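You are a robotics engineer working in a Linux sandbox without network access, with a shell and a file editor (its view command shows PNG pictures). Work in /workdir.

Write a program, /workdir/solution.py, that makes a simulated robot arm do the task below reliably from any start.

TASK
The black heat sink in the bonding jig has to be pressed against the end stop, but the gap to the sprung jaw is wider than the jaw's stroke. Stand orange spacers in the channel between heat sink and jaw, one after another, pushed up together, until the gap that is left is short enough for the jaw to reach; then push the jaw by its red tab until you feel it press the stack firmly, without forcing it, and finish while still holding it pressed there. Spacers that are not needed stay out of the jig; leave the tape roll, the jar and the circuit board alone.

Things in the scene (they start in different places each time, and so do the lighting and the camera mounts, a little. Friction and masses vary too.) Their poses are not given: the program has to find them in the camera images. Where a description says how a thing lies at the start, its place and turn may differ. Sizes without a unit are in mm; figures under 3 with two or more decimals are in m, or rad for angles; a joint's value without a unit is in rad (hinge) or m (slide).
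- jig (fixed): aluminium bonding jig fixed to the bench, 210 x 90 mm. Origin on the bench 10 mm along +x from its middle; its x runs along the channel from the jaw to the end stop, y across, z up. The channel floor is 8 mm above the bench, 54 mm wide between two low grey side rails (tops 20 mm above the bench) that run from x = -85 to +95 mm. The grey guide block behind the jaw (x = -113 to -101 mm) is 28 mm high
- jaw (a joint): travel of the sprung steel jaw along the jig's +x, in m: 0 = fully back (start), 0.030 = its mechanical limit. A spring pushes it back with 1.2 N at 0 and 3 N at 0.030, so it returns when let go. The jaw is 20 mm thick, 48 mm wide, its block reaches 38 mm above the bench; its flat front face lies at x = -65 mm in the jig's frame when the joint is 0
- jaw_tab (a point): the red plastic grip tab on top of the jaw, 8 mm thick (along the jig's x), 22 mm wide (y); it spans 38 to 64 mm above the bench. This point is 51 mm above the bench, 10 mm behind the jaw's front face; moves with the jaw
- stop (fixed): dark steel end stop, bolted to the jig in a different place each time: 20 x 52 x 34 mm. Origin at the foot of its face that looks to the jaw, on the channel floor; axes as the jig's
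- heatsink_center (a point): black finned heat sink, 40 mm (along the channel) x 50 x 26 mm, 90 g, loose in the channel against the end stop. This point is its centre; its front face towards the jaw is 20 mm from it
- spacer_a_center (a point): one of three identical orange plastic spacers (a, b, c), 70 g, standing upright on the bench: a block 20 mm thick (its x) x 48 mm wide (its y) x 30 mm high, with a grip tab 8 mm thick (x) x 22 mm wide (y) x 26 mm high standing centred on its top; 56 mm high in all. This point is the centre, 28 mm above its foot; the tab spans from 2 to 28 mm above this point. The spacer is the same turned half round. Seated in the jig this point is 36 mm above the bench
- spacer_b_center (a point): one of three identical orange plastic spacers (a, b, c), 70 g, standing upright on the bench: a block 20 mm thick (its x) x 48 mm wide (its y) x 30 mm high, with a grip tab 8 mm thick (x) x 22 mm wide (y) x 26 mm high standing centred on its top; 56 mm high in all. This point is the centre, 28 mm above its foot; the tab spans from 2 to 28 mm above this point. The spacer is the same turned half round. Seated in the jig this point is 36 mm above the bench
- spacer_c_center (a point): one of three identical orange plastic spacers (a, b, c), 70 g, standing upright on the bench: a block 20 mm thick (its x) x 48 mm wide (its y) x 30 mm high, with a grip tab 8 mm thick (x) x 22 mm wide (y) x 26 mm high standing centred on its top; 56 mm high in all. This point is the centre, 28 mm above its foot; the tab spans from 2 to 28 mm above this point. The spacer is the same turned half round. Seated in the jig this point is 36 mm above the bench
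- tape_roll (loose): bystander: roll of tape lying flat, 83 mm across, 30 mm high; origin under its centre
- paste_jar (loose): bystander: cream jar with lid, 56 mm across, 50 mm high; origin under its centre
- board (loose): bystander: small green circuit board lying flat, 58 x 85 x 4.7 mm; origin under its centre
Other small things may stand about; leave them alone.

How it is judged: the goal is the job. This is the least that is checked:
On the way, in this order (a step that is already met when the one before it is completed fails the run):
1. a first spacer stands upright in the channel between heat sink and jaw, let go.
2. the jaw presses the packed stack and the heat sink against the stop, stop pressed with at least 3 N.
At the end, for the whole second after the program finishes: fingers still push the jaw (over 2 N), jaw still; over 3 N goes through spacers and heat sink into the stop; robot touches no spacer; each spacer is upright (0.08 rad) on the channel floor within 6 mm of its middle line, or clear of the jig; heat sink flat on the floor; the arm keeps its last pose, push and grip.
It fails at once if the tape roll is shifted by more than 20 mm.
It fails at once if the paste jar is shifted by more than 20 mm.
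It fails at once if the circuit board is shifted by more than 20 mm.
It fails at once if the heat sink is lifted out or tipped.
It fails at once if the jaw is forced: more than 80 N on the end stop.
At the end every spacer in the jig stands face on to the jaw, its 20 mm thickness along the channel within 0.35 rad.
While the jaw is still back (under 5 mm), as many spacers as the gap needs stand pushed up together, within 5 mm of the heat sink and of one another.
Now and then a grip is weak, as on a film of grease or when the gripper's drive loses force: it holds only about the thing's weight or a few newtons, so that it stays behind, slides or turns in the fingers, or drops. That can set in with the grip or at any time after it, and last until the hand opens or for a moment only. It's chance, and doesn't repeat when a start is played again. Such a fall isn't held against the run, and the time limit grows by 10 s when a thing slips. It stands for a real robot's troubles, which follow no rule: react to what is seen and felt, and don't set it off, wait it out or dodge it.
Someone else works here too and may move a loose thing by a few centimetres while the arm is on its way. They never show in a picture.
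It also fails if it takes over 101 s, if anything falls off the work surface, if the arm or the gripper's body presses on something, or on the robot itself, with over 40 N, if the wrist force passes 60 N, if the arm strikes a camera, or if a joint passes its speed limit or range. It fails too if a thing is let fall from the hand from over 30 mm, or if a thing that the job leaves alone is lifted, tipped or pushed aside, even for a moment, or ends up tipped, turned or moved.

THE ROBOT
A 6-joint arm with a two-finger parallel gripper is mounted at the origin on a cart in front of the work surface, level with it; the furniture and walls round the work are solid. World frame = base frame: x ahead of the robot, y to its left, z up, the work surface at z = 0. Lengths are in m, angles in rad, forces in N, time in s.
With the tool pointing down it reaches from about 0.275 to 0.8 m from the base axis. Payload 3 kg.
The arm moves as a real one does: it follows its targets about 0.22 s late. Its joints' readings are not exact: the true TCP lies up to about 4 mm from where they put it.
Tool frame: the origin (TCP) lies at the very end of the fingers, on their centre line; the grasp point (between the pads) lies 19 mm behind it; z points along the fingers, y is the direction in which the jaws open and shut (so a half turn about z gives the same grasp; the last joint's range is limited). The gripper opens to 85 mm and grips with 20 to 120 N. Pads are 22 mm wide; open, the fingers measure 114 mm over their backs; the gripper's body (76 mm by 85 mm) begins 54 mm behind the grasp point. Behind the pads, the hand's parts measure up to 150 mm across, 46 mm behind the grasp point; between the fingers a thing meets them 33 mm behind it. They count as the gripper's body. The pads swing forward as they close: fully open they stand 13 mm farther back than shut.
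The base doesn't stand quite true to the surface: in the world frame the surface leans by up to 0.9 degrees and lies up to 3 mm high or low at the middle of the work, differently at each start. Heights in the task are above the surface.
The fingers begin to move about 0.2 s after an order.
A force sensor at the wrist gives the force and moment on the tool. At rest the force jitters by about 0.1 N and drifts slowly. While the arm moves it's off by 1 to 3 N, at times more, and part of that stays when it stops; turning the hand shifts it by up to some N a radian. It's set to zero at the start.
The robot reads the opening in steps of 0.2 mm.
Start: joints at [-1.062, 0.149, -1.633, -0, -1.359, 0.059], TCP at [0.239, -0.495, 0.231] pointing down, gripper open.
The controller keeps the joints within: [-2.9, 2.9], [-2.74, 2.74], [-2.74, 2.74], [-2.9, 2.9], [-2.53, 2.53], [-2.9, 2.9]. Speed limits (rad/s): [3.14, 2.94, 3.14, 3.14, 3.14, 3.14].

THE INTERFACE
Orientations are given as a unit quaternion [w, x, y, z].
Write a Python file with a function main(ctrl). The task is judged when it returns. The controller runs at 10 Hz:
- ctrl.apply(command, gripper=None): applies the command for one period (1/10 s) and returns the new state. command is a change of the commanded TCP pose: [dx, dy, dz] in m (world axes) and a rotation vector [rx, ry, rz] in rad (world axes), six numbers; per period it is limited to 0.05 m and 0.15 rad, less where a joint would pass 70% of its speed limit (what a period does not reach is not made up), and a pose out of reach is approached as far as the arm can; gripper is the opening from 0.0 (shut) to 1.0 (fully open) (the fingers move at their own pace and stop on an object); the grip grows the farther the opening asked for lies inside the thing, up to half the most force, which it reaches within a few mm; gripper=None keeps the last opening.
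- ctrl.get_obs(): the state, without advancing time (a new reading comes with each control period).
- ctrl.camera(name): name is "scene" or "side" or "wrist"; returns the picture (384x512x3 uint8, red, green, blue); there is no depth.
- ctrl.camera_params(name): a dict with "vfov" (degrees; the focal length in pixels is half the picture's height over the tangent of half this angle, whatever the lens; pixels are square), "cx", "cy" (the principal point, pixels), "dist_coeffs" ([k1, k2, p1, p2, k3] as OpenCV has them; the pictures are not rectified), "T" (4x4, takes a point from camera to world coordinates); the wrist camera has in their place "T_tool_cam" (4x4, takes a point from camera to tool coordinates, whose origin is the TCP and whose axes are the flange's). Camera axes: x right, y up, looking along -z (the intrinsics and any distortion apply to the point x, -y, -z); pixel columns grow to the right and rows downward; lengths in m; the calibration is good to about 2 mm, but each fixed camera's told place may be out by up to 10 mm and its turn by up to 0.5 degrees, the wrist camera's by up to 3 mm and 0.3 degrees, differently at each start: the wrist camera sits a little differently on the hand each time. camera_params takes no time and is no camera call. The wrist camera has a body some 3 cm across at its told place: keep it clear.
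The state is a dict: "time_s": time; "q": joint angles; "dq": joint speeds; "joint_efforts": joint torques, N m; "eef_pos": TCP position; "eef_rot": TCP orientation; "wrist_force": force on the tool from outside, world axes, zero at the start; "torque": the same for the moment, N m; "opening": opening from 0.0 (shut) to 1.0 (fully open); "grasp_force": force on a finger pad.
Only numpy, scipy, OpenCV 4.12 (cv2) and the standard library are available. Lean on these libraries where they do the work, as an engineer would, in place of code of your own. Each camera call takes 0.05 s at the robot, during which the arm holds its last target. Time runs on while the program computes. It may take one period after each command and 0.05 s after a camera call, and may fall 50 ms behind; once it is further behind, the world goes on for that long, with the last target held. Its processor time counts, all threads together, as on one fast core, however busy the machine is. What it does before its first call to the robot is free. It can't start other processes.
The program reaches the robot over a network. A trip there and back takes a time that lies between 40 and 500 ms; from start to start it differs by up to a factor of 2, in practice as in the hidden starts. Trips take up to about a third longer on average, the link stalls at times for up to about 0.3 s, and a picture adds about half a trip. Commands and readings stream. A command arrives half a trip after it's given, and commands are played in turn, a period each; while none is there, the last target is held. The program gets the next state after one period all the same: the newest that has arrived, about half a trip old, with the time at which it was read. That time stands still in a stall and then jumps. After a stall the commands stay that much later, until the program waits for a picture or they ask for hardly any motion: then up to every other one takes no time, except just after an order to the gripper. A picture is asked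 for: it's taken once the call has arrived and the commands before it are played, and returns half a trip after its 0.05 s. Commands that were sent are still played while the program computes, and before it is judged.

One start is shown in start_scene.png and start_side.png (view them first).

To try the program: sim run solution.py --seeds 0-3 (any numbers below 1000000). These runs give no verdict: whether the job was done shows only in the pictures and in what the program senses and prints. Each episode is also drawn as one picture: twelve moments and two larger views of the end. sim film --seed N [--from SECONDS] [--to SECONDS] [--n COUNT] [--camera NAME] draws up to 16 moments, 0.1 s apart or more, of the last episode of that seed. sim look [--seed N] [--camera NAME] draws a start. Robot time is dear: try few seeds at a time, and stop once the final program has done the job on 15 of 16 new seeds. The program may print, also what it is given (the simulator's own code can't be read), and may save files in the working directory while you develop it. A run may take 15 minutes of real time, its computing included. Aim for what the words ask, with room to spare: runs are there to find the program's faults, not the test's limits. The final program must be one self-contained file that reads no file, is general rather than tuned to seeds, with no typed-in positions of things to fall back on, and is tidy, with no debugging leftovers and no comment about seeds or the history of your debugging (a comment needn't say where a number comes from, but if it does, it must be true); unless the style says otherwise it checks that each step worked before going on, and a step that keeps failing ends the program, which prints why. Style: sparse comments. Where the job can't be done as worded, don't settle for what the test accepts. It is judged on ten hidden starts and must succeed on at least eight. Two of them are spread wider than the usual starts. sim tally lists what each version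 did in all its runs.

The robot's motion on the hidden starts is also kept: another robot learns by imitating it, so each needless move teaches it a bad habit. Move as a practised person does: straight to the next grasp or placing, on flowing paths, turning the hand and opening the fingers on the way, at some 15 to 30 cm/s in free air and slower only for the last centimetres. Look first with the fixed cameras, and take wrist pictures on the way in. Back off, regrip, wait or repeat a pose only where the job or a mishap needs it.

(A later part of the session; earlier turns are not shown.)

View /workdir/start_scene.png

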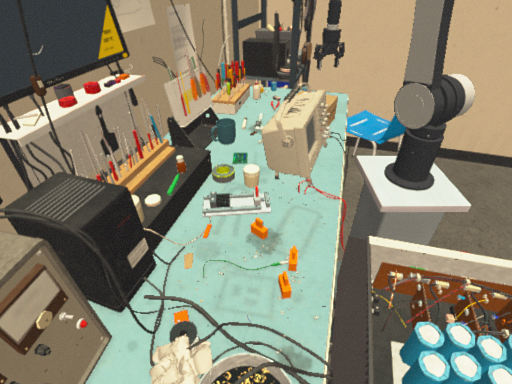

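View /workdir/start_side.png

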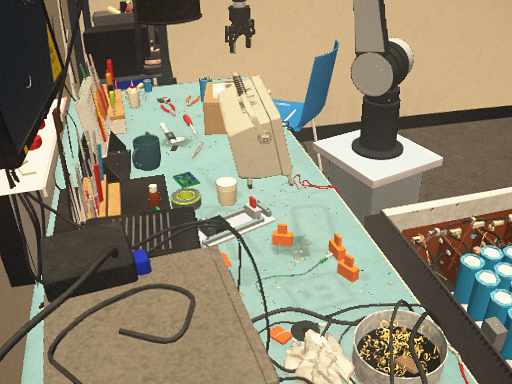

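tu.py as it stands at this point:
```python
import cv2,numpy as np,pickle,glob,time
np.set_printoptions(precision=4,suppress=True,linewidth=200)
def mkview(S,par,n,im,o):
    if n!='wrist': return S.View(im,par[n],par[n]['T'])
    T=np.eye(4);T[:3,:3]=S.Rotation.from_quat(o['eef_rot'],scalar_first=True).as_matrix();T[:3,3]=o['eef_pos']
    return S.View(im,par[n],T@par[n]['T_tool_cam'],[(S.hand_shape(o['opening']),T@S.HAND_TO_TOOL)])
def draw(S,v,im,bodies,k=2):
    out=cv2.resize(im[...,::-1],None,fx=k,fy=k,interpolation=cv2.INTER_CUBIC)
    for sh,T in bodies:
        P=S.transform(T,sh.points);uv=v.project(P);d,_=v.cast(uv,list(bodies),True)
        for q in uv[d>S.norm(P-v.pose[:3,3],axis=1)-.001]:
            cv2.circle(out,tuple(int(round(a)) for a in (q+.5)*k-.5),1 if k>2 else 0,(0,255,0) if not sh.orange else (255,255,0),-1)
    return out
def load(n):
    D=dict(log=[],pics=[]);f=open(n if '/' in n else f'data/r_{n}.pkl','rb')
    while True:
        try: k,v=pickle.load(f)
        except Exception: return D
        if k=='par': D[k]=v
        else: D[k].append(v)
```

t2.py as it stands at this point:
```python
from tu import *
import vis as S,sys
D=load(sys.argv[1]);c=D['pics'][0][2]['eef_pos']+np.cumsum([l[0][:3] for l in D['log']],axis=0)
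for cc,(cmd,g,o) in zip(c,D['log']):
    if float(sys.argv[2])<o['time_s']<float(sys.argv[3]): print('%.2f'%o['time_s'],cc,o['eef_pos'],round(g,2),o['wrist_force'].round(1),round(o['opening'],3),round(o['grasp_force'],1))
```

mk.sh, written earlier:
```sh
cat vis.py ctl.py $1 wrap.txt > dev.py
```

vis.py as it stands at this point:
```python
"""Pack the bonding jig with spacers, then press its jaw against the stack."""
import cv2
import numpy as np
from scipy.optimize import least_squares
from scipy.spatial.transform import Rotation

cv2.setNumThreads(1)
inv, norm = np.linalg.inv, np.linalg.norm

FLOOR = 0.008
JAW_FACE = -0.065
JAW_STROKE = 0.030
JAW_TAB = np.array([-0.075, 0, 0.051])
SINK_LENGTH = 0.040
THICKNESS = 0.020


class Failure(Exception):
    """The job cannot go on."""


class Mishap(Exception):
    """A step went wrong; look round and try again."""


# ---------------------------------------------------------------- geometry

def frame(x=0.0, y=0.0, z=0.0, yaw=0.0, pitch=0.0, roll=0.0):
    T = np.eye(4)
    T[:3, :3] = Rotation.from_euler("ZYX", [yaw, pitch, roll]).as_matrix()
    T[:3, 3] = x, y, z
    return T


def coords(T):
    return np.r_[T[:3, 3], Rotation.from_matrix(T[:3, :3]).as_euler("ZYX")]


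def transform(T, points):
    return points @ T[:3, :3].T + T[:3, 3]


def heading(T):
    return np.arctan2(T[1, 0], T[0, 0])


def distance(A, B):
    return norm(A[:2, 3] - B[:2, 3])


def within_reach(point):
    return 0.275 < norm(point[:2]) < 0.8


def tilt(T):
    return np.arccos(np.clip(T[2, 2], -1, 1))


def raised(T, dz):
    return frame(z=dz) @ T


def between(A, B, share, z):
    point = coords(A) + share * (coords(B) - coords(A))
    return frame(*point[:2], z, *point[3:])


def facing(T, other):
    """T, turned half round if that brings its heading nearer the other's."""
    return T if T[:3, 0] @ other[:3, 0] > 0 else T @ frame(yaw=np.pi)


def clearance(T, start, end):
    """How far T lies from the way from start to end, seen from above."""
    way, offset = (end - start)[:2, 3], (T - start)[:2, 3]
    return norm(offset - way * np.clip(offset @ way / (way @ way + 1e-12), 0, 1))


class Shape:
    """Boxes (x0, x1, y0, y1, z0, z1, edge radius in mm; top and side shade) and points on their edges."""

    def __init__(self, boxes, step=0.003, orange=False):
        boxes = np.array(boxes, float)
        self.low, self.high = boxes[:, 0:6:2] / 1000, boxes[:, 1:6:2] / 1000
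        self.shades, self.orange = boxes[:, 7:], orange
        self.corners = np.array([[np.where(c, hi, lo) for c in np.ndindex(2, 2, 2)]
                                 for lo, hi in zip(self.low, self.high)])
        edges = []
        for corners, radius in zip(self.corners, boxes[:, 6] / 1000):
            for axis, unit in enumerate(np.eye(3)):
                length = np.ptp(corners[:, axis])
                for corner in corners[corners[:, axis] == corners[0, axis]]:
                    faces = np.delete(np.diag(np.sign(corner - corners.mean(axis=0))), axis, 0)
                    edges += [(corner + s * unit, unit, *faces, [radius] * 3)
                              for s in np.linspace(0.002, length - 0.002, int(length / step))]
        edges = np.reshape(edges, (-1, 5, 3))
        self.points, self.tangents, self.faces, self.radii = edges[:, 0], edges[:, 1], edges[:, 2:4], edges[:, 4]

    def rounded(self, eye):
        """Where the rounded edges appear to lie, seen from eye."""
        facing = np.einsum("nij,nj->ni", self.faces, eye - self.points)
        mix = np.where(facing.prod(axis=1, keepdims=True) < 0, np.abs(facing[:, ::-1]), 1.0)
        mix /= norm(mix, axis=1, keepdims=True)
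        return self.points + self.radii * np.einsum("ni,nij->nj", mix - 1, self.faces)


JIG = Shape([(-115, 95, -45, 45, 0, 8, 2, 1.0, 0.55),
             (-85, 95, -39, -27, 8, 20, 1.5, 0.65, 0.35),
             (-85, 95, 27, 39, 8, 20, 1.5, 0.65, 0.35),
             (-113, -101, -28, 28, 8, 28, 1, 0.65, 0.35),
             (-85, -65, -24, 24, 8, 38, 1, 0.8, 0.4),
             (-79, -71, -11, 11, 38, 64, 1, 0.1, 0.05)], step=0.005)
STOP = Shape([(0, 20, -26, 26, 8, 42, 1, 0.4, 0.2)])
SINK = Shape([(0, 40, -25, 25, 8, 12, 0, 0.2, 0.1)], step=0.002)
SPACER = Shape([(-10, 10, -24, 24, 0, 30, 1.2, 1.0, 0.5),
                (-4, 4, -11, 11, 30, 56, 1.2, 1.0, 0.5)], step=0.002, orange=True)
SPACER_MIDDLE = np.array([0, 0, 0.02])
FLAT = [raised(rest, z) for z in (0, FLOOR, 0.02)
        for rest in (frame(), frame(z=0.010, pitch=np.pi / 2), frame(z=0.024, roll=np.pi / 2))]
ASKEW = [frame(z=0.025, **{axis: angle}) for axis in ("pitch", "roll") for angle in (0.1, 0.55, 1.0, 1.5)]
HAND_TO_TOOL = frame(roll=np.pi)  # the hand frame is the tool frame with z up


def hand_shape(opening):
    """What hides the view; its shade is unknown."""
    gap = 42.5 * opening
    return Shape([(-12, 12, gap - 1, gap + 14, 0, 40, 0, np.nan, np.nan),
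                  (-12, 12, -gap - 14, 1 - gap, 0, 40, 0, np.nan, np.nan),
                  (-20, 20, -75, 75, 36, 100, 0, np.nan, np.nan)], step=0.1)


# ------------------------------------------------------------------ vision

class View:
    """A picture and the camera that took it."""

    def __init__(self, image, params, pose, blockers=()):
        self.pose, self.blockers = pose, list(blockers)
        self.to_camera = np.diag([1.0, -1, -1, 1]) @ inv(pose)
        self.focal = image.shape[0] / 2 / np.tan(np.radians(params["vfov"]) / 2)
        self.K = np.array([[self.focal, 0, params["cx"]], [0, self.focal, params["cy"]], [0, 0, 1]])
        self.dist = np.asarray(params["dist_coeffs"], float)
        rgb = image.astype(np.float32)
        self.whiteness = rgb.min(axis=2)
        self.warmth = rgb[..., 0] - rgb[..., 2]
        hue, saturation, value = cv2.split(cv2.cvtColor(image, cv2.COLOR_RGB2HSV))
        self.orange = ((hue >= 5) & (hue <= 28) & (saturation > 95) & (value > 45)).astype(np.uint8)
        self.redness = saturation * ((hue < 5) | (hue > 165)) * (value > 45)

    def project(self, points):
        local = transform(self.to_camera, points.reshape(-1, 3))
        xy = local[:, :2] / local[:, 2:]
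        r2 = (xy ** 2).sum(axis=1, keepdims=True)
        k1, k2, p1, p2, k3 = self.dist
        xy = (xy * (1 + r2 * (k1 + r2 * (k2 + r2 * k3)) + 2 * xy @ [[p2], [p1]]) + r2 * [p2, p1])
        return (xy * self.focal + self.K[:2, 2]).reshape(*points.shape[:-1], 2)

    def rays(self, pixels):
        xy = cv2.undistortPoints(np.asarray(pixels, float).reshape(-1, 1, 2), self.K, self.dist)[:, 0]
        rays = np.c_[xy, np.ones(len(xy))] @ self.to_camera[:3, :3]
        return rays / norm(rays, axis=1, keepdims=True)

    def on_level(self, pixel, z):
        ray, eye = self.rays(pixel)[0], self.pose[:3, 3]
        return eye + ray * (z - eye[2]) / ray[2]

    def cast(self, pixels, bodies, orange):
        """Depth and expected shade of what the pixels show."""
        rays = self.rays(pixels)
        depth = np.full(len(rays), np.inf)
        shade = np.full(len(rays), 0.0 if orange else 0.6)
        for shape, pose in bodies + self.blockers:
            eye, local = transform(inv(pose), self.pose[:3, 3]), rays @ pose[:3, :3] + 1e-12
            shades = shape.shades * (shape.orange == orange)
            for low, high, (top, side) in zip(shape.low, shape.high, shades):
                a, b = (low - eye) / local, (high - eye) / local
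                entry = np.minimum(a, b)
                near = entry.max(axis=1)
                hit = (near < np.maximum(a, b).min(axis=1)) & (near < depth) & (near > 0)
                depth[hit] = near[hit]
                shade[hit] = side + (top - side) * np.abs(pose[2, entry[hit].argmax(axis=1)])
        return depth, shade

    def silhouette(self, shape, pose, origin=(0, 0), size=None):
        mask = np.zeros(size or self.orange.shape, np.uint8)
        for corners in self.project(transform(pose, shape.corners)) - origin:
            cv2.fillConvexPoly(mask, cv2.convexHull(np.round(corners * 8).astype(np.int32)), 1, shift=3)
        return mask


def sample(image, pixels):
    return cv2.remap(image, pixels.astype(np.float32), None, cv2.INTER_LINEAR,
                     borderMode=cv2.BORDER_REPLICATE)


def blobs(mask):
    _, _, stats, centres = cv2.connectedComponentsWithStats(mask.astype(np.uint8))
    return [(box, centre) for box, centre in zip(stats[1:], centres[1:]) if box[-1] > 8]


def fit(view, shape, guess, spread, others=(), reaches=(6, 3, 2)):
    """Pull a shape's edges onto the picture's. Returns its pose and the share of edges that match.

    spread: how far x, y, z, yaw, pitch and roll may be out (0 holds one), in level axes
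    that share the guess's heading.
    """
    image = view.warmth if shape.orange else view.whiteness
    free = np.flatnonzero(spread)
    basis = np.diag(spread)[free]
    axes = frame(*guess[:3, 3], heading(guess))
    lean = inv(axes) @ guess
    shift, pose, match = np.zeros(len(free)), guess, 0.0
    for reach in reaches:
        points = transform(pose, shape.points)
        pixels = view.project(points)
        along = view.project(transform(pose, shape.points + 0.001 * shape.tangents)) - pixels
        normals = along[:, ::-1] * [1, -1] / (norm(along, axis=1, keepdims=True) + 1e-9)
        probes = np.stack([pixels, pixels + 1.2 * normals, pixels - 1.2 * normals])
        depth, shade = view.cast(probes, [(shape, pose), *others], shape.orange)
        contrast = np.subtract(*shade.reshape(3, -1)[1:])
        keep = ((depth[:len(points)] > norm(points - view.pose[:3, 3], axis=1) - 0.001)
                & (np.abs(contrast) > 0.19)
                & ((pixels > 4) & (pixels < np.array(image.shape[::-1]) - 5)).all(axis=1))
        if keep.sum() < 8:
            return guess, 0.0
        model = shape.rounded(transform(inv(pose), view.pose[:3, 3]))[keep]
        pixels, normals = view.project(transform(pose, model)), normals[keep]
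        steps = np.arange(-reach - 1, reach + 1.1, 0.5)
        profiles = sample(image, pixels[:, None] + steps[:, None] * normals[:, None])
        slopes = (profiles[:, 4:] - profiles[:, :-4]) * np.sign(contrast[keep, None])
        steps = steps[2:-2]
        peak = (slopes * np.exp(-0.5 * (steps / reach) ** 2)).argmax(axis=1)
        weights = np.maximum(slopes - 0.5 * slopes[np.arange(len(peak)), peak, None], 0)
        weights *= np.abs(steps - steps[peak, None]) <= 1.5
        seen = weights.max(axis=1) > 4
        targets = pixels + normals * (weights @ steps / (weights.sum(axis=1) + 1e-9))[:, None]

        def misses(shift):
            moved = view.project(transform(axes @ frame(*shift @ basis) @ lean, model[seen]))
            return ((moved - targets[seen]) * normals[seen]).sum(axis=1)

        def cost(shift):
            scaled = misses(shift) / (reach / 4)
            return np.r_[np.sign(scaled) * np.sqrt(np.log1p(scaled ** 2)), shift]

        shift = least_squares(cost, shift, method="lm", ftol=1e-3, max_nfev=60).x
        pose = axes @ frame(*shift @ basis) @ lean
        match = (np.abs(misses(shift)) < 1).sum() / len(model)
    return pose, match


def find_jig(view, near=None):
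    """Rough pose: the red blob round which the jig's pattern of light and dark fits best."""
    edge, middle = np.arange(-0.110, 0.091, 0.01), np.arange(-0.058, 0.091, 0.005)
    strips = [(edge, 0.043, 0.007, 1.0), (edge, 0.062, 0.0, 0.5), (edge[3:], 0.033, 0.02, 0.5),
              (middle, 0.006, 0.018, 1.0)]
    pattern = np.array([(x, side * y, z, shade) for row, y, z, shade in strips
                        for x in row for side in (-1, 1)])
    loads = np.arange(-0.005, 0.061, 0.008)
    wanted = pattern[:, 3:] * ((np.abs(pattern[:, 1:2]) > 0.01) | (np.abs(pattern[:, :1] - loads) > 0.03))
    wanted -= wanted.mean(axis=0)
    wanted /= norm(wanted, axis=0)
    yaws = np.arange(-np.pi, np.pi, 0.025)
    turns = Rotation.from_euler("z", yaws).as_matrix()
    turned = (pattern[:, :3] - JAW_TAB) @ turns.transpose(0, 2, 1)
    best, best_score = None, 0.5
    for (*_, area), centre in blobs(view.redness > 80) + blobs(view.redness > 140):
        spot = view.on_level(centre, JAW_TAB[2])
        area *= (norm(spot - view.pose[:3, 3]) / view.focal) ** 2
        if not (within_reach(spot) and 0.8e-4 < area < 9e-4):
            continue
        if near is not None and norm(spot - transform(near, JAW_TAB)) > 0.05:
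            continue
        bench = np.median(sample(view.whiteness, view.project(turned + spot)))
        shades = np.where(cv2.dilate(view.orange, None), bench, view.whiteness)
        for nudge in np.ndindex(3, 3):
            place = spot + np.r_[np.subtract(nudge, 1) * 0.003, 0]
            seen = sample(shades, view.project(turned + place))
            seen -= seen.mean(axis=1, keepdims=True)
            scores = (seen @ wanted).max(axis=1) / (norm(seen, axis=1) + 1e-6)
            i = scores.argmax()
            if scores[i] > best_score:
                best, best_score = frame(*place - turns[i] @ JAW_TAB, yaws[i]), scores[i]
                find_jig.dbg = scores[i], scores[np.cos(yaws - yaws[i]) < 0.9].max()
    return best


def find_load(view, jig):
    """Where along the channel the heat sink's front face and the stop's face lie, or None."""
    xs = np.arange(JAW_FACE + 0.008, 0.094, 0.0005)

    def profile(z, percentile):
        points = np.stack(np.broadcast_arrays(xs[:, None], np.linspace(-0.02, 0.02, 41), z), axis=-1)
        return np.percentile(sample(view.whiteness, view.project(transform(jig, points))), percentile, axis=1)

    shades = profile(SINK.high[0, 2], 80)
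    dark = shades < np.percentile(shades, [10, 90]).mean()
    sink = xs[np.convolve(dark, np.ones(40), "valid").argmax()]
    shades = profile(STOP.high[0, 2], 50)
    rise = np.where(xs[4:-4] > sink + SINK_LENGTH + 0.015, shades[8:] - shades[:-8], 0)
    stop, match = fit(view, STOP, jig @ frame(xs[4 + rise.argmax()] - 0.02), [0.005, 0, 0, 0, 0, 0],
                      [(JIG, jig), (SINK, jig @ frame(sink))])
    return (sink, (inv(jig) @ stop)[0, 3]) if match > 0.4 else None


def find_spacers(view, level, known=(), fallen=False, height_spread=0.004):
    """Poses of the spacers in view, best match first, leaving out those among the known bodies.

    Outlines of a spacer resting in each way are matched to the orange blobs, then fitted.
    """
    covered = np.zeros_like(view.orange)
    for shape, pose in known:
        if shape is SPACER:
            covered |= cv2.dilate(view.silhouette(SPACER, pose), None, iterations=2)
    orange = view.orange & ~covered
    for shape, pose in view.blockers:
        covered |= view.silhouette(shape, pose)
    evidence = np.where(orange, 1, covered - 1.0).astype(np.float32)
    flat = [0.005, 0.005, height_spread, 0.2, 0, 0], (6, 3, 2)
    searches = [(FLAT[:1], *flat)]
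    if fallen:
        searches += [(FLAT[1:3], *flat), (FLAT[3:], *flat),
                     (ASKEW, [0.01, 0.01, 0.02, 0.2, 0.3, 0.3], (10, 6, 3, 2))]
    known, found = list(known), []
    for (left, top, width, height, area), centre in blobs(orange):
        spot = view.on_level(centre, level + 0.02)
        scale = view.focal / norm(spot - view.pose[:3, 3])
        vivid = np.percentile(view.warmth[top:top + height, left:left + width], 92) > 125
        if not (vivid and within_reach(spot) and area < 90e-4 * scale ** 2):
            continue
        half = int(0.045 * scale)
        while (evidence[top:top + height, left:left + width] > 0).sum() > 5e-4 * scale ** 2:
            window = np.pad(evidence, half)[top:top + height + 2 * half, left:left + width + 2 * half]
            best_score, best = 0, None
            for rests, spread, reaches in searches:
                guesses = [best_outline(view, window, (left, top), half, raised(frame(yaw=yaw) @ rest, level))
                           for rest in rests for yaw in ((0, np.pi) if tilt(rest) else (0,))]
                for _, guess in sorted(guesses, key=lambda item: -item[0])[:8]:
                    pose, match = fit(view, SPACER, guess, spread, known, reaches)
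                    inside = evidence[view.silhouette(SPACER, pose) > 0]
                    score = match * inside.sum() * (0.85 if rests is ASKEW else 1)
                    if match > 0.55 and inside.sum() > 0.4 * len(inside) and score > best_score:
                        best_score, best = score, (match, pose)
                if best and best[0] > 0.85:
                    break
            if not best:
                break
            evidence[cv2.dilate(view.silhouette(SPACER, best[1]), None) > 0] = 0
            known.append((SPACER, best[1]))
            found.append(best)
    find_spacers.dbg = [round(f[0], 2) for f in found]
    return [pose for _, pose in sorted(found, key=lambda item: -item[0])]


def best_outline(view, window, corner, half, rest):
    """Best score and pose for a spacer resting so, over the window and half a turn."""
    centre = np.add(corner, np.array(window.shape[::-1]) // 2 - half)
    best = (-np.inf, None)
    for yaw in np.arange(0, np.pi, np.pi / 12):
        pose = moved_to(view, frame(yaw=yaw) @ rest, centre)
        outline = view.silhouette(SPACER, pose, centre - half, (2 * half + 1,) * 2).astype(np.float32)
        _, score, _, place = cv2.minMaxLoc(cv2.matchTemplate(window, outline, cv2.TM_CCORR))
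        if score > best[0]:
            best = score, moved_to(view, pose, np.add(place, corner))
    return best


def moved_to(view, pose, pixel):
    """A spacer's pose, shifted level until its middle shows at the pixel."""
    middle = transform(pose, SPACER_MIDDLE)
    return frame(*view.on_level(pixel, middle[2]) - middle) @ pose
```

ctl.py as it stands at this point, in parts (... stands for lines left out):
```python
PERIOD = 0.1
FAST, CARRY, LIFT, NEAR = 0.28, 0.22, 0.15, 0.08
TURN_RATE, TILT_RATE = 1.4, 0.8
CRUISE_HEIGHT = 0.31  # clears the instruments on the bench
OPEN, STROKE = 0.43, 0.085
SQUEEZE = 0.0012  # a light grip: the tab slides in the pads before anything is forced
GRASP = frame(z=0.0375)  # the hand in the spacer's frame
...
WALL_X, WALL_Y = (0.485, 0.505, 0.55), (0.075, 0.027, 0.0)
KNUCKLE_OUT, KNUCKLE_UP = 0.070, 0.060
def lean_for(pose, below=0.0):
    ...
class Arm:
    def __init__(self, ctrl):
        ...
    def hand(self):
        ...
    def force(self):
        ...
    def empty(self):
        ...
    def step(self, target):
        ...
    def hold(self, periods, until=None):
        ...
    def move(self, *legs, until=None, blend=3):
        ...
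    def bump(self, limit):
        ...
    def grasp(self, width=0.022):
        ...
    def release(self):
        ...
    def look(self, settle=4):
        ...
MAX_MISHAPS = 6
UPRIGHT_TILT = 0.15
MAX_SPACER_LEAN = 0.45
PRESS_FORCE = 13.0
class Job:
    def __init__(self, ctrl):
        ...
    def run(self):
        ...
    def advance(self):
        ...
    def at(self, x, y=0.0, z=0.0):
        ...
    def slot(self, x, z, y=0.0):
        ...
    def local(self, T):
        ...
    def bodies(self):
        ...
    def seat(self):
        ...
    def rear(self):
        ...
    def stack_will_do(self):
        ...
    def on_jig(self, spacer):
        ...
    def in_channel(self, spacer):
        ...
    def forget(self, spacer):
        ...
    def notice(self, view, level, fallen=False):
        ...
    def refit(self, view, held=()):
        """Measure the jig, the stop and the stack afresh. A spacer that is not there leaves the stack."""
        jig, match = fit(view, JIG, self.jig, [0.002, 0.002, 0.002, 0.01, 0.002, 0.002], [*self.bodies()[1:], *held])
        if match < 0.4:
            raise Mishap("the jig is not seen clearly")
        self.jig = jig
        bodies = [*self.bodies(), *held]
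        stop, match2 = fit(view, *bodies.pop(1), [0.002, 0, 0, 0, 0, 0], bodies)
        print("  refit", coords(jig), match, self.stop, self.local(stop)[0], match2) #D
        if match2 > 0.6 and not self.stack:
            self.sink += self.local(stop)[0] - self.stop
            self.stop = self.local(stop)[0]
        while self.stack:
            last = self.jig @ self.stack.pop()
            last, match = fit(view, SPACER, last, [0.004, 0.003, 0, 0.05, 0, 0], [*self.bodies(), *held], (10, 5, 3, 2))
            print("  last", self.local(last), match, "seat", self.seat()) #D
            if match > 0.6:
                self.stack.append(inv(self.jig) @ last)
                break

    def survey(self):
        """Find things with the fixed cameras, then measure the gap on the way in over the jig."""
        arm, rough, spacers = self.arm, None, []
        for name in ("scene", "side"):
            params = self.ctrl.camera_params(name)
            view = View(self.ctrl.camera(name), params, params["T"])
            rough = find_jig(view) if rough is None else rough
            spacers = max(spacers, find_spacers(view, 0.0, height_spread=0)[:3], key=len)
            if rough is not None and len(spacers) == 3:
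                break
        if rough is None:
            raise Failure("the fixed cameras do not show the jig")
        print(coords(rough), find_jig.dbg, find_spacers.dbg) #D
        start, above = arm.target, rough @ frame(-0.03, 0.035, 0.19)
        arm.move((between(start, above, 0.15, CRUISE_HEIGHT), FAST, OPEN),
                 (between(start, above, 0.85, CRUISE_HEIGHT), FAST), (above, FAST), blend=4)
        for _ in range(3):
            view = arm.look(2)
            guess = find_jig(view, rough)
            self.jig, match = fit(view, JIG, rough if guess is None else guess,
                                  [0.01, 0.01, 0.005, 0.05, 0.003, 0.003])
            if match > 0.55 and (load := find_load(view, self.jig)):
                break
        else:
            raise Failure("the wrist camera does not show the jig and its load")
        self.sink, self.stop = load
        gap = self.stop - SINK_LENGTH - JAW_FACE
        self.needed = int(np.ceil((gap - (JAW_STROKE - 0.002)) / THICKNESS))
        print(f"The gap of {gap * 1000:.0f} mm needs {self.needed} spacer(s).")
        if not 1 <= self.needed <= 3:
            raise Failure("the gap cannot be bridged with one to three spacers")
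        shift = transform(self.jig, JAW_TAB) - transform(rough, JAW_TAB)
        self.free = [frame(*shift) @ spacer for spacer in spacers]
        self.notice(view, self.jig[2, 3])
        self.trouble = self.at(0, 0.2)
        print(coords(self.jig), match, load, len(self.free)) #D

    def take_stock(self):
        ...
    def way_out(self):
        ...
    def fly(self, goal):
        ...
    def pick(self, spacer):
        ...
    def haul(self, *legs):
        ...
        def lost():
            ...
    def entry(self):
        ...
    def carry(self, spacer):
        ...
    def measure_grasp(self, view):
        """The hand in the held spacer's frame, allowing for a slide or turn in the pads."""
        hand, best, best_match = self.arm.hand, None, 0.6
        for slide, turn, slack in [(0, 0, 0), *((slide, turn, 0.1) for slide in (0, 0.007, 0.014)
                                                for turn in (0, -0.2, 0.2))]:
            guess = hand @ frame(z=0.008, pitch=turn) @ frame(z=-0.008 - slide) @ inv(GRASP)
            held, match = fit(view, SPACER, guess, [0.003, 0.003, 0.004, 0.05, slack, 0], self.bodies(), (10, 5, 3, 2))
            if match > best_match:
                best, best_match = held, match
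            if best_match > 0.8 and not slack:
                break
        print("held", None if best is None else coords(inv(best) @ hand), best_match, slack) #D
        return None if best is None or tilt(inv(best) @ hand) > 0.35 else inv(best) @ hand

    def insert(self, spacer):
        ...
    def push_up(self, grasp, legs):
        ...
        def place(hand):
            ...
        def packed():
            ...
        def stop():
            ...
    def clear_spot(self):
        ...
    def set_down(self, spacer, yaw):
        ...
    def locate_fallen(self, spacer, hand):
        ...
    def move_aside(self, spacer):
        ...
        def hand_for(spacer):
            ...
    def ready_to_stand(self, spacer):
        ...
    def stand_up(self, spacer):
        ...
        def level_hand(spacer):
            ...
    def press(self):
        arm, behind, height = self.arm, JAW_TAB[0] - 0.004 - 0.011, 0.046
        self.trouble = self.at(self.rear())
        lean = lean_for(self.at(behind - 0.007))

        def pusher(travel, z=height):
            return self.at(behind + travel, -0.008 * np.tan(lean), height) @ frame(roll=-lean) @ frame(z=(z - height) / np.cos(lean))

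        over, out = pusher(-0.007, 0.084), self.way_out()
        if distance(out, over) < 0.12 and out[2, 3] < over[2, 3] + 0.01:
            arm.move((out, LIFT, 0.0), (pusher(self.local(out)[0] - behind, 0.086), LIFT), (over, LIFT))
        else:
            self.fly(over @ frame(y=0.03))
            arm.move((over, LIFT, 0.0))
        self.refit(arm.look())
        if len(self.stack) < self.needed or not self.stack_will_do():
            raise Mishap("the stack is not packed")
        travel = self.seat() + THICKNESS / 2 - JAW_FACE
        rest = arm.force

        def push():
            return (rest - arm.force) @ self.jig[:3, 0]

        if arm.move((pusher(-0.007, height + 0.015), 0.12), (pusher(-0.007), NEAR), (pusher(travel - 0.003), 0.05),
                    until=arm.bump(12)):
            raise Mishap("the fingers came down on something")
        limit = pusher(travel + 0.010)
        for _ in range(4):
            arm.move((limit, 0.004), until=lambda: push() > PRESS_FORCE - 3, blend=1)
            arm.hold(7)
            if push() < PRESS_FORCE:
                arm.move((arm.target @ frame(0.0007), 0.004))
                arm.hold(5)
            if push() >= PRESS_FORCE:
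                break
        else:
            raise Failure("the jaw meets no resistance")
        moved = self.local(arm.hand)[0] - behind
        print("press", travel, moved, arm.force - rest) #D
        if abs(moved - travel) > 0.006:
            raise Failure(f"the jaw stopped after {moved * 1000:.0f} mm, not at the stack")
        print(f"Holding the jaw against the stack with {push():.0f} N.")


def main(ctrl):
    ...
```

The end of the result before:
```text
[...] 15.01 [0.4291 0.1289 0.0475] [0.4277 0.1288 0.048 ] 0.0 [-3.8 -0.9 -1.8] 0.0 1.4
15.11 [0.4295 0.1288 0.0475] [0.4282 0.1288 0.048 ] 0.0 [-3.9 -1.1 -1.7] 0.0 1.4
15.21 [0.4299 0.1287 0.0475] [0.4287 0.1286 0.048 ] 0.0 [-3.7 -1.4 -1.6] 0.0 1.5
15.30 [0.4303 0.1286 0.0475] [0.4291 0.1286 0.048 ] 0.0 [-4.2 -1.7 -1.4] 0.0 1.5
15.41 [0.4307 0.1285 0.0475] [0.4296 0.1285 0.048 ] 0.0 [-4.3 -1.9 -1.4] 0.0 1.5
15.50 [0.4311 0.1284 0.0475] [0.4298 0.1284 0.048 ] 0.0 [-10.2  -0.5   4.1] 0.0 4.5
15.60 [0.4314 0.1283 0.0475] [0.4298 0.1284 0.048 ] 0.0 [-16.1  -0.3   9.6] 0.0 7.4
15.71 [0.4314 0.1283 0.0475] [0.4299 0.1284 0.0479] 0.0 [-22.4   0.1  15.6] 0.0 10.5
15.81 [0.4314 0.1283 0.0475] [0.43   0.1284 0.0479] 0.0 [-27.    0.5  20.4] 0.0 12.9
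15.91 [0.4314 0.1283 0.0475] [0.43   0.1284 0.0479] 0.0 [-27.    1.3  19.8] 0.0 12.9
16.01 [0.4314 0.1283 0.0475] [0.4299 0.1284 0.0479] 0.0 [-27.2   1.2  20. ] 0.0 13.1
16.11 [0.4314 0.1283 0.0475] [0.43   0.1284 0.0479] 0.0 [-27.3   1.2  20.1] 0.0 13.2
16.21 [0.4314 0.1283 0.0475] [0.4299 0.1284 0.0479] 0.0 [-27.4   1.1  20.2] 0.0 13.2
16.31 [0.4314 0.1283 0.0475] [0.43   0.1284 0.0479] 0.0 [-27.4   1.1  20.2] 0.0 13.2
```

```bash
cd /workdir; cat > t2.py <<'E'
from tu import *
import vis as S
outs=[]
for n in ['839487','882590','851193','856731']:
    D=load(n)
    v=mkview(S,D['par'],*D['pics'][2][:3]);h=v.blockers[0][1]
    s=min(S.find_spacers(v,0),key=lambda s:S.distance(s,h));s=s if s[:3,0]@h[:3,0]>0 else s@S.frame(yaw=np.pi)
    p,m=S.fit(v,S.SPACER,s,[.003,.003,.004,.05,.1,0]);print(n,'standing',S.coords(p),m)
    v=mkview(S,D['par'],*D['pics'][3][:3]);h=v.blockers[0][1]
    for sl in (0,.1):
        p,m=S.fit(v,S.SPACER,h@S.frame(z=-.0375),[.003,.003,.004,.05,sl,0],[],(10,5,3,2));print('  held',S.coords(S.inv(p)@h),m)
        outs.append(draw(S,v,D['pics'][3][1],[(S.SPACER,p)],4)[820:1240,900:1400])
cv2.imwrite('pics/w.png',np.vstack([np.hstack(outs[0::2]),np.hstack(outs[1::2])]))
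E
python t2.py
```

View /workdir/pics/w.png

```text
839487 standing [ 0.4517  0.2867  0.0035 -0.6654  0.0125  0.    ] 0.9171270718232044
  held [ 0.0012  0.0017  0.0384 -0.009   0.0009 -0.    ] 0.7558139534883721
  held [-0.      0.0017  0.0381 -0.0026 -0.0351  0.    ] 0.8539325842696629
882590 standing [ 0.5446  0.3389 -0.0032 -0.1682  0.0093  0.    ] 0.9779005524861878
  held [ 0.0013  0.0015  0.0381 -0.0073  0.     -0.    ] 0.7831325301204819
  held [ 0.0004  0.0015  0.0379 -0.0002 -0.0275  0.    ] 0.8764044943820225
851193 standing [ 0.481   0.2542 -0.0005  0.2473  0.0105 -0.    ] 0.9672131147540983
  held [ 0.0011  0.0005  0.0379 -0.0005  0.0001  0.    ] 0.7831325301204819
  held [ 0.0005  0.0005  0.0385 -0.0031 -0.0273  0.    ] 0.8764044943820225
856731 standing [ 0.5276  0.3124  0.0026  1.1351  0.0006 -0.    ] 0.9668508287292817
  held [0.0014 0.0008 0.0386 0.008  0.     0.    ] 0.9146341463414634
  held [ 0.001   0.0008  0.0388  0.0032 -0.0178 -0.0001] 0.9101123595505618
```

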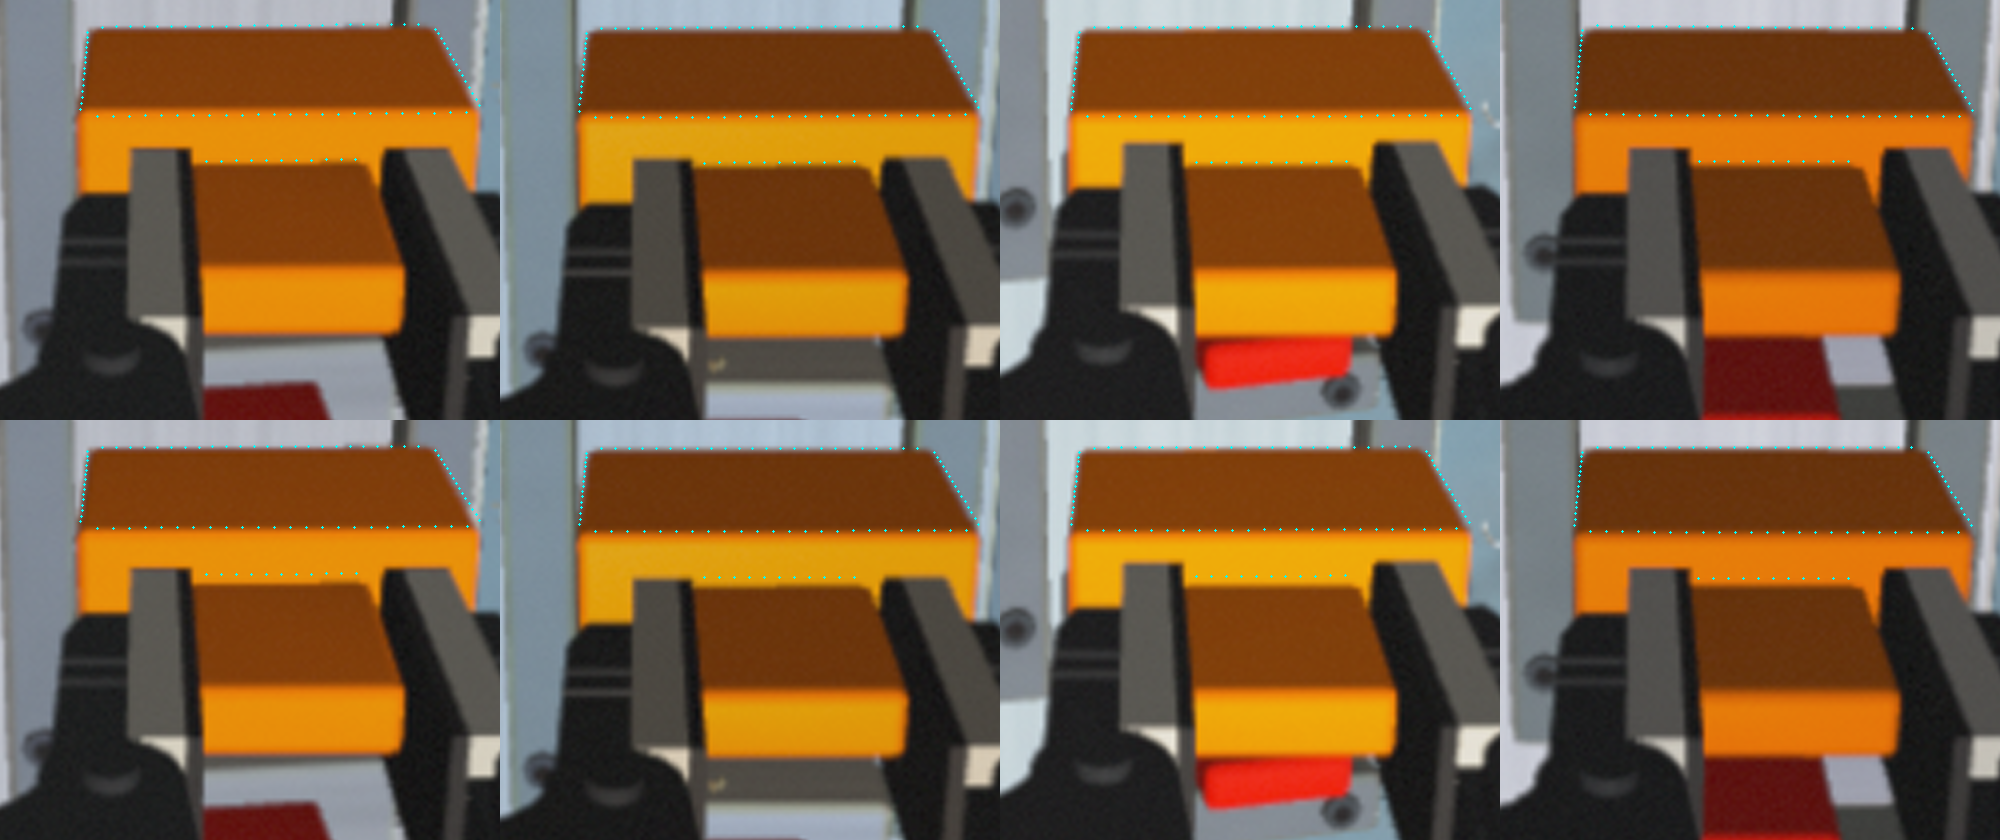

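```bash
cd /workdir; python - <<'E'
s=open('vis.py').read()
a=s.index('    return Shape([(-12, 12, gap');b=s.index('\n\n\n# ------------------------------------------------------------------ vision')
s=s[:a]+'''    boxes = [(-20, 20, -40, 40, 70, 100)]
    for side in (-1, 1):
        boxes += [(-12, 12, *sorted([side * (gap + 1), side * (gap + 9)]), 0, 40),
                  (-9, 9, *sorted([side * (gap + 1), side * (gap + 16)]), 4, 40),
                  (-18, 18, *sorted([side * (gap + 1), side * 75]), 38, 100)]
    return Shape([(*box, 0, np.nan, np.nan) for box in boxes], step=0.2)'''+s[b:]
open('vis.py','w').write(s)
s=open('ctl.py').read()
def rep(a,b):
    global s
    assert a in s,a
    s=s.replace(a,b)
rep("0.01, 0.002, 0.002]","0.01, 0.002, 0]");rep("0.05, 0.003, 0.003]","0.05, 0.003, 0]")
rep("if best_match > 0.8 and not slack:","if best_match > (0.85 if slack else 0.72):")
a=s.index('        limit = pusher');b=s.index('        moved = self.local(arm.hand)')
s=s[:a]+'''        creep = travel - 0.0035
        while push() < PRESS_FORCE:
            if creep > travel + 0.012:
                raise Failure("the jaw meets no resistance")
            creep += 0.0003
            read_at = arm.state["time_s"]
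            arm.step(pusher(creep))
            if push() > 8:
                arm.hold(3)
            arm.hold(5, until=lambda: arm.state["time_s"] > read_at)
        arm.hold(3)
'''+s[b:]
rep("pusher(travel - 0.003)","pusher(travel - 0.0035)")
open('ctl.py','w').write(s)
E
python t2.py
cat > inj1.py <<'E'

_survey=Job.survey
def survey(self):
    _survey(self);arm=self.arm
    s=facing(self.free[0],self.jig)
    arm.move((s@frame(-.04,0,.09),.2,0.));view=arm.look()
    s = facing(min(find_spacers(view, s[2, 3]), key=lambda k: distance(k, s)),s)
    arm.move((s@frame(-.025,0,.08),.2),(s@frame(-.025,0,.045),.1),(s@frame(.03,0,.04),.15),(s@frame(-.02,0,.09),.2))
Job.survey=survey
E
cat > inj2.py <<'E'

_push=Job.push_up
def push_up(self,grasp,legs):
    self.n=getattr(self,'n',0)+1
    if self.n==WHEN:
        arm=self.arm
        arm.move((WHERE(self)@grasp,.05));arm.hold(3);arm.grip=.6;arm.hold(5);self.trouble=arm.hand
        raise Mishap('injected')
    return _push(self,grasp,legs)
Job.push_up=push_up
E
sh mk.sh inj1.py; cp dev.py d1.py
sh mk.sh inj2.py; cp dev.py d2.py; echo 'WHEN=1;WHERE=lambda s:s.at(s.entry()-.012,.016,.03)@frame(yaw=.3,pitch=-.3)' >> d2.py
cp dev.py d3.py; echo 'WHEN=2;WHERE=lambda s:s.slot(s.entry()-.001,.014)' >> d3.py
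sim run d1.py --seeds 8 & sim run d2.py --seeds 4 > o2 & sim run d3.py --seeds 21 > o3; wait; cat o2 o3
```

```text
839487 standing [ 0.4517  0.2867  0.0035 -0.6654  0.0125  0.    ] 0.9171270718232044
  held [ 0.0014  0.0018  0.039  -0.0125  0.0012 -0.    ] 0.5704225352112676
  held [ 0.0002  0.0017  0.0374 -0.0049 -0.0214  0.0001] 0.7430555555555556
882590 standing [ 0.5446  0.3389 -0.0032 -0.1682  0.0093  0.    ] 0.9779005524861878
  held [ 0.0013  0.0015  0.0383 -0.0091  0.     -0.    ] 0.6335877862595419
  held [ 0.0004  0.0014  0.0371  0.0016 -0.0183 -0.    ] 0.8333333333333334
851193 standing [ 0.481   0.2542 -0.0005  0.2473  0.0105 -0.    ] 0.9672131147540983
  held [ 0.0008  0.0004  0.0381  0.0172 -0.0033 -0.    ] 0.7948717948717948
  held [ 0.0005  0.0004  0.0376 -0.0033 -0.0174  0.    ] 0.923728813559322
856731 standing [ 0.5276  0.3124  0.0026  1.1351  0.0006 -0.    ] 0.9668508287292817
  held [0.0015 0.0008 0.0389 0.0061 0.     0.    ] 0.9180327868852459
  held [ 0.001   0.0008  0.0382  0.0083 -0.0092 -0.0001] 0.9256198347107438
seed 8: ran (63.98 s, 1.57 s of it while the program computed)
  peaks (forces smoothed over 0.04 s; joint_speed as a share of its limit): {'wrist_N': 17.61, 'joint_speed': 0.45}; upsets: ['spacer_a was moved 16 mm at 5.5 s']
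  printed:
    0.0 data/r_126831.pkl
    0.5 [0.5246 0.218  0.     0.2334 0.     0.    ] (np.float64(0.7182488994330748), np.float64(0.3579625751846034)) [np.float64(0.98), np.float64(0.93), np.float64(0.99)]
    4.7 The gap of 78 mm needs 3 spacer(s).
    4.7 [0.5203 0.2242 0.0006 0.1492 0.0034 0.    ] 0.9 (np.float64(0.01250000000000006), np.float64(0.05253129154172853)) 3
    10.0 spacer [ 0.5664  0.3633 -0.0021  0.2542] [np.float64(0.96), np.float64(1.0)]
    10.0        [ 0.565   0.3622 -0.0015  0.2696]
    11.6 grip 0.2499 21.1199 [0.3632 0.705  3.4584]
    13.5 held [ 0.0009  0.0001  0.0374 -0.0137  0.     -0.    ] 0.7414 0
    13.5   refit [0.5191 0.2219 0.001  0.1479 0.004  0.    ] 0.8424 0.0525 0.0535 0.8421
    15.1   seated [-0.0007 -0.0009  0.0007] 0.0 [-3.3979 -1.2818 -0.1218] 21.0906
    17.9 spacer [ 0.4532  0.3505 -0.0079  1.6051] [np.float64(0.92)]
    17.9        [ 0.4722  0.3656 -0.0025  0.0478]
    20.4 grip 0.2499 22.0684 [0.6461 0.0801 6.563 ]
    22.2 held [ 0.001   0.0003  0.037  -0.0069  0.     -0.    ] 0.7273 0
    22.2   refit [ 0.519   0.2227  0.0008  0.1481  0.0043 -0.    ] 0.8243 0.0535 0.0532 0.6364
    22.2   last [ 0.0013 -0.0024  0.008 ] 0.8619 seat 0.0035
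    23.8   seated [-0.0012 -0.0002  0.001 ] 0.0 [-5.0139 -1.099   1.2121] 21.8234
    26.4 Mishap: the spacer is not standing where it was
    28.2   refit [0.5196 0.2207 0.004  0.1389 0.0049 0.    ] 0.8416 0.0535 0.0535 0.0
    28.3   last [-0.0197 -0.0009  0.008 ] 0.7784 seat -0.0165
    28.4   stock 2 [(array([-0.074,  0.182,  0.006]), np.float64(1.57))] [np.float64(0.95)]
    30.2   fallen [-0.0741  0.1838  0.0056] 1.5708 0.9323
    39.3   refit [0.519  0.2226 0.002  0.149  0.0061 0.    ] 0.8205 0.0535 0.0526 0.8833
    39.4   last [-0.0194 -0.0009  0.008 ] 0.8947 seat -0.0165
    39.5   stock 2 [(array([-0.009,  0.202,  0.007]), np.float64(1.57))] [np.float64(0.96)]
    41.6   fallen [-0.0063  0.203   0.0069] 1.5708 0.8537
    50.5 spacer [0.4879 0.3827 0.0021 1.7021] [np.float64(0.89)]
    50.5        [ 0.4853  0.3794 -0.0004  1.6688]
    52.0 grip 0.2499 21.0043 [1.2403 0.725  5.02  ]
    54.4 held [-0.0014 -0.0002  0.0367 -0.0004 -0.0239  0.    ] 0.9174 0.1
    54.4   refit [ 0.5194  0.2228  0.0008  0.1475  0.0065 -0.    ] 0.8505 0.0535 0.0531 0.7805
    54.5   last [-0.0196 -0.001   0.008 ] 0.922 seat -0.0165
    56.4   seated [-0.0003  0.0008  0.0011] 0.0239 [-3.5081 -1.4273 -0.3942] 20.7053
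    58.2   refit [0.5186 0.2238 0.0004 0.1479 0.0069 0.    ] 0.8621 0.0535 0.0535 0.0
    58.3   last [-0.0373 -0.0002  0.008 ] 0.9286 seat -0.0365
    62.6 press 0.0185 0.02 [-14.0344  -0.0581  11.1873]
    62.6 Holding the jaw against the stack with 14 N.
seed 8 drawn, picture: /workdir/pics/film_20_8.png
1 run
seed 4: ran (42.32 s, 2.44 s of it while the program computed)
  peaks (forces smoothed over 0.04 s; joint_speed as a share of its limit): {'wrist_N': 18.35, 'joint_speed': 0.38}
  printed:
    0.0 data/r_125186.pkl
    0.6 [ 0.545   0.1989  0.     -0.0916  0.      0.    ] (np.float64(0.7091687381892042), np.float64(0.35596224671352633)) [np.float64(0.93), np.float64(0.99), np.float64(0.97)]
    4.5 The gap of 63 mm needs 2 spacer(s).
    4.6 [ 0.5471  0.2052 -0.0002 -0.2001  0.0053  0.    ] 0.8943 (np.float64(-0.0014999999999999528), np.float64(0.037912077175528636)) 3
    6.1 spacer [ 0.5769  0.3047 -0.0059  2.5025] [np.float64(0.96)]
    6.1        [ 0.5759  0.3025 -0.001  -0.6402]
    7.6 grip 0.2499 22.4771 [0.3274 0.0651 6.0648]
    9.3 held [-0.0002  0.001   0.0364  0.0011 -0.0238 -0.    ] 0.8538 0.1
    9.3   refit [ 0.5455  0.2033  0.0012 -0.2017  0.0058  0.    ] 0.89 0.0379 0.0392 0.9474
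    11.0 Mishap: injected
    12.4   refit [ 0.5452  0.2039  0.0014 -0.2046  0.0086  0.    ] 0.8462 0.0392 0.0387 0.8333
    13.3   stock 0 [(array([-0.157,  0.09 , -0.006]), np.float64(0.0)), (array([-0.039,  0.015,  0.013]), np.float64(0.31)), (array([-0.034,  0.16 , -0.003]), np.float64(0.0))] [np.float64(0.89), np.float64(0.97), np.float64(0.98)]
    14.5   fallen [-0.0393  0.0152  0.0137] 0.3162 0.9519
    20.9 spacer [ 0.544   0.3676 -0.0013  2.718 ] [np.float64(0.92), np.float64(0.97)]
    20.9        [ 0.5438  0.3667 -0.0009 -0.4477]
    22.3 grip 0.2526 16.6991 [0.8476 0.3341 7.8754]
    24.3 held [-0.0001  0.0011  0.0375 -0.0071 -0.0231  0.0002] 0.8409 0.1
    24.3   refit [ 0.5455  0.2032  0.0011 -0.2017  0.0088  0.    ] 0.852 0.0387 0.0391 0.9773
    26.7   seated [0.     0.0003 0.0012] 0.0231 [-3.5141 -0.0187 -0.2441] 21.8894
    29.1 spacer [ 0.41    0.3243 -0.0028  1.226 ] [np.float64(0.92)]
    29.1        [ 0.4123  0.3232 -0.0005  1.251 ]
    30.7 grip 0.2499 22.7838 [0.4269 0.6622 5.9858]
    33.3 held [-0.      0.0009  0.0367  0.0043 -0.0232 -0.0001] 0.8425 0.1
    33.3   refit [ 0.546   0.203   0.0011 -0.2014  0.0092  0.    ] 0.8483 0.0391 0.0385 0.8966
    33.3   last [-0.0117  0.0008  0.008 ] 0.7627 seat -0.0109
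    35.2   seated [-0.0005  0.0004  0.0011] 0.0232 [-4.4974  1.9448  0.4818] 22.5106
    37.1   refit [ 0.5457  0.2036  0.0009 -0.2022  0.011   0.    ] 0.8051 0.0391 0.0391 0.0
    37.1   last [-0.0317 -0.0005  0.008 ] 0.9438 seat -0.0309
    40.9 press 0.0241 0.0241 [-14.3303   5.2996  10.7217]
    40.9 Holding the jaw against the stack with 15 N.
seed 4 drawn, picture: /workdir/pics/film_21_4.png
1 run
seed 21: stopped at 18.09 s: the force at the wrist passed 60 N (18.09 s, 1.38 s of it while the program computed)
  peaks (forces smoothed over 0.04 s; joint_speed as a share of its limit): {'wrist_N': 60.19, 'joint_speed': 0.34}
  printed:
    0.0 data/r_106430.pkl
    0.8 [ 0.4892  0.1163  0.     -0.2166  0.      0.    ] (np.float64(0.7027369373371976), np.float64(0.3708272296228352)) [np.float64(0.9), np.float64(0.86), np.float64(0.98)]
    4.5 The gap of 65 mm needs 2 spacer(s).
    4.5 [ 0.4897  0.1309  0.0018 -0.1976  0.0044  0.    ] 0.8404 (np.float64(4.85722573273506e-17), np.float64(0.04041869475250792)) 3
    6.2 spacer [ 0.4506  0.2885 -0.0045  2.4598] [np.float64(0.93), np.float64(0.92)]
    6.2        [ 0.4516  0.2866  0.0022 -0.6653]
    7.7 grip 0.2499 20.8655 [-0.1776 -0.4165  5.9652]
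    9.6 held [-0.0032 -0.0005  0.0302 -0.0045 -0.0443  0.0021] 0.8824 0.1
    9.6   refit [ 0.4887  0.128   0.0042 -0.1959  0.004  -0.    ] 0.7817 0.0404 0.0406 0.8229
    10.8   seated [-0.0011  0.0013  0.011 ] 0.1355 [ 0.925  12.4301 33.5661] 29.2246
    13.2 spacer [0.5089 0.3853 0.0009 2.6513] [np.float64(0.93), np.float64(0.81)]
    13.2        [ 0.5079  0.3843  0.0001 -0.5044]
    14.7 grip 0.2499 21.1751 [-0.2938 -0.1994  5.3836]
    17.3 held [-0.0001  0.0016  0.0366 -0.0022 -0.0236  0.    ] 0.7431 0.1
    17.3   refit [ 0.4894  0.1294  0.0049 -0.1964  0.0046  0.    ] 0.8564 0.0406 0.0397 0.4865
    17.3   last [-0.0157 -0.0027  0.008 ] 0.5 seat -0.0094
seed 21 drawn, picture: /workdir/pics/film_22_21.png
1 run
```

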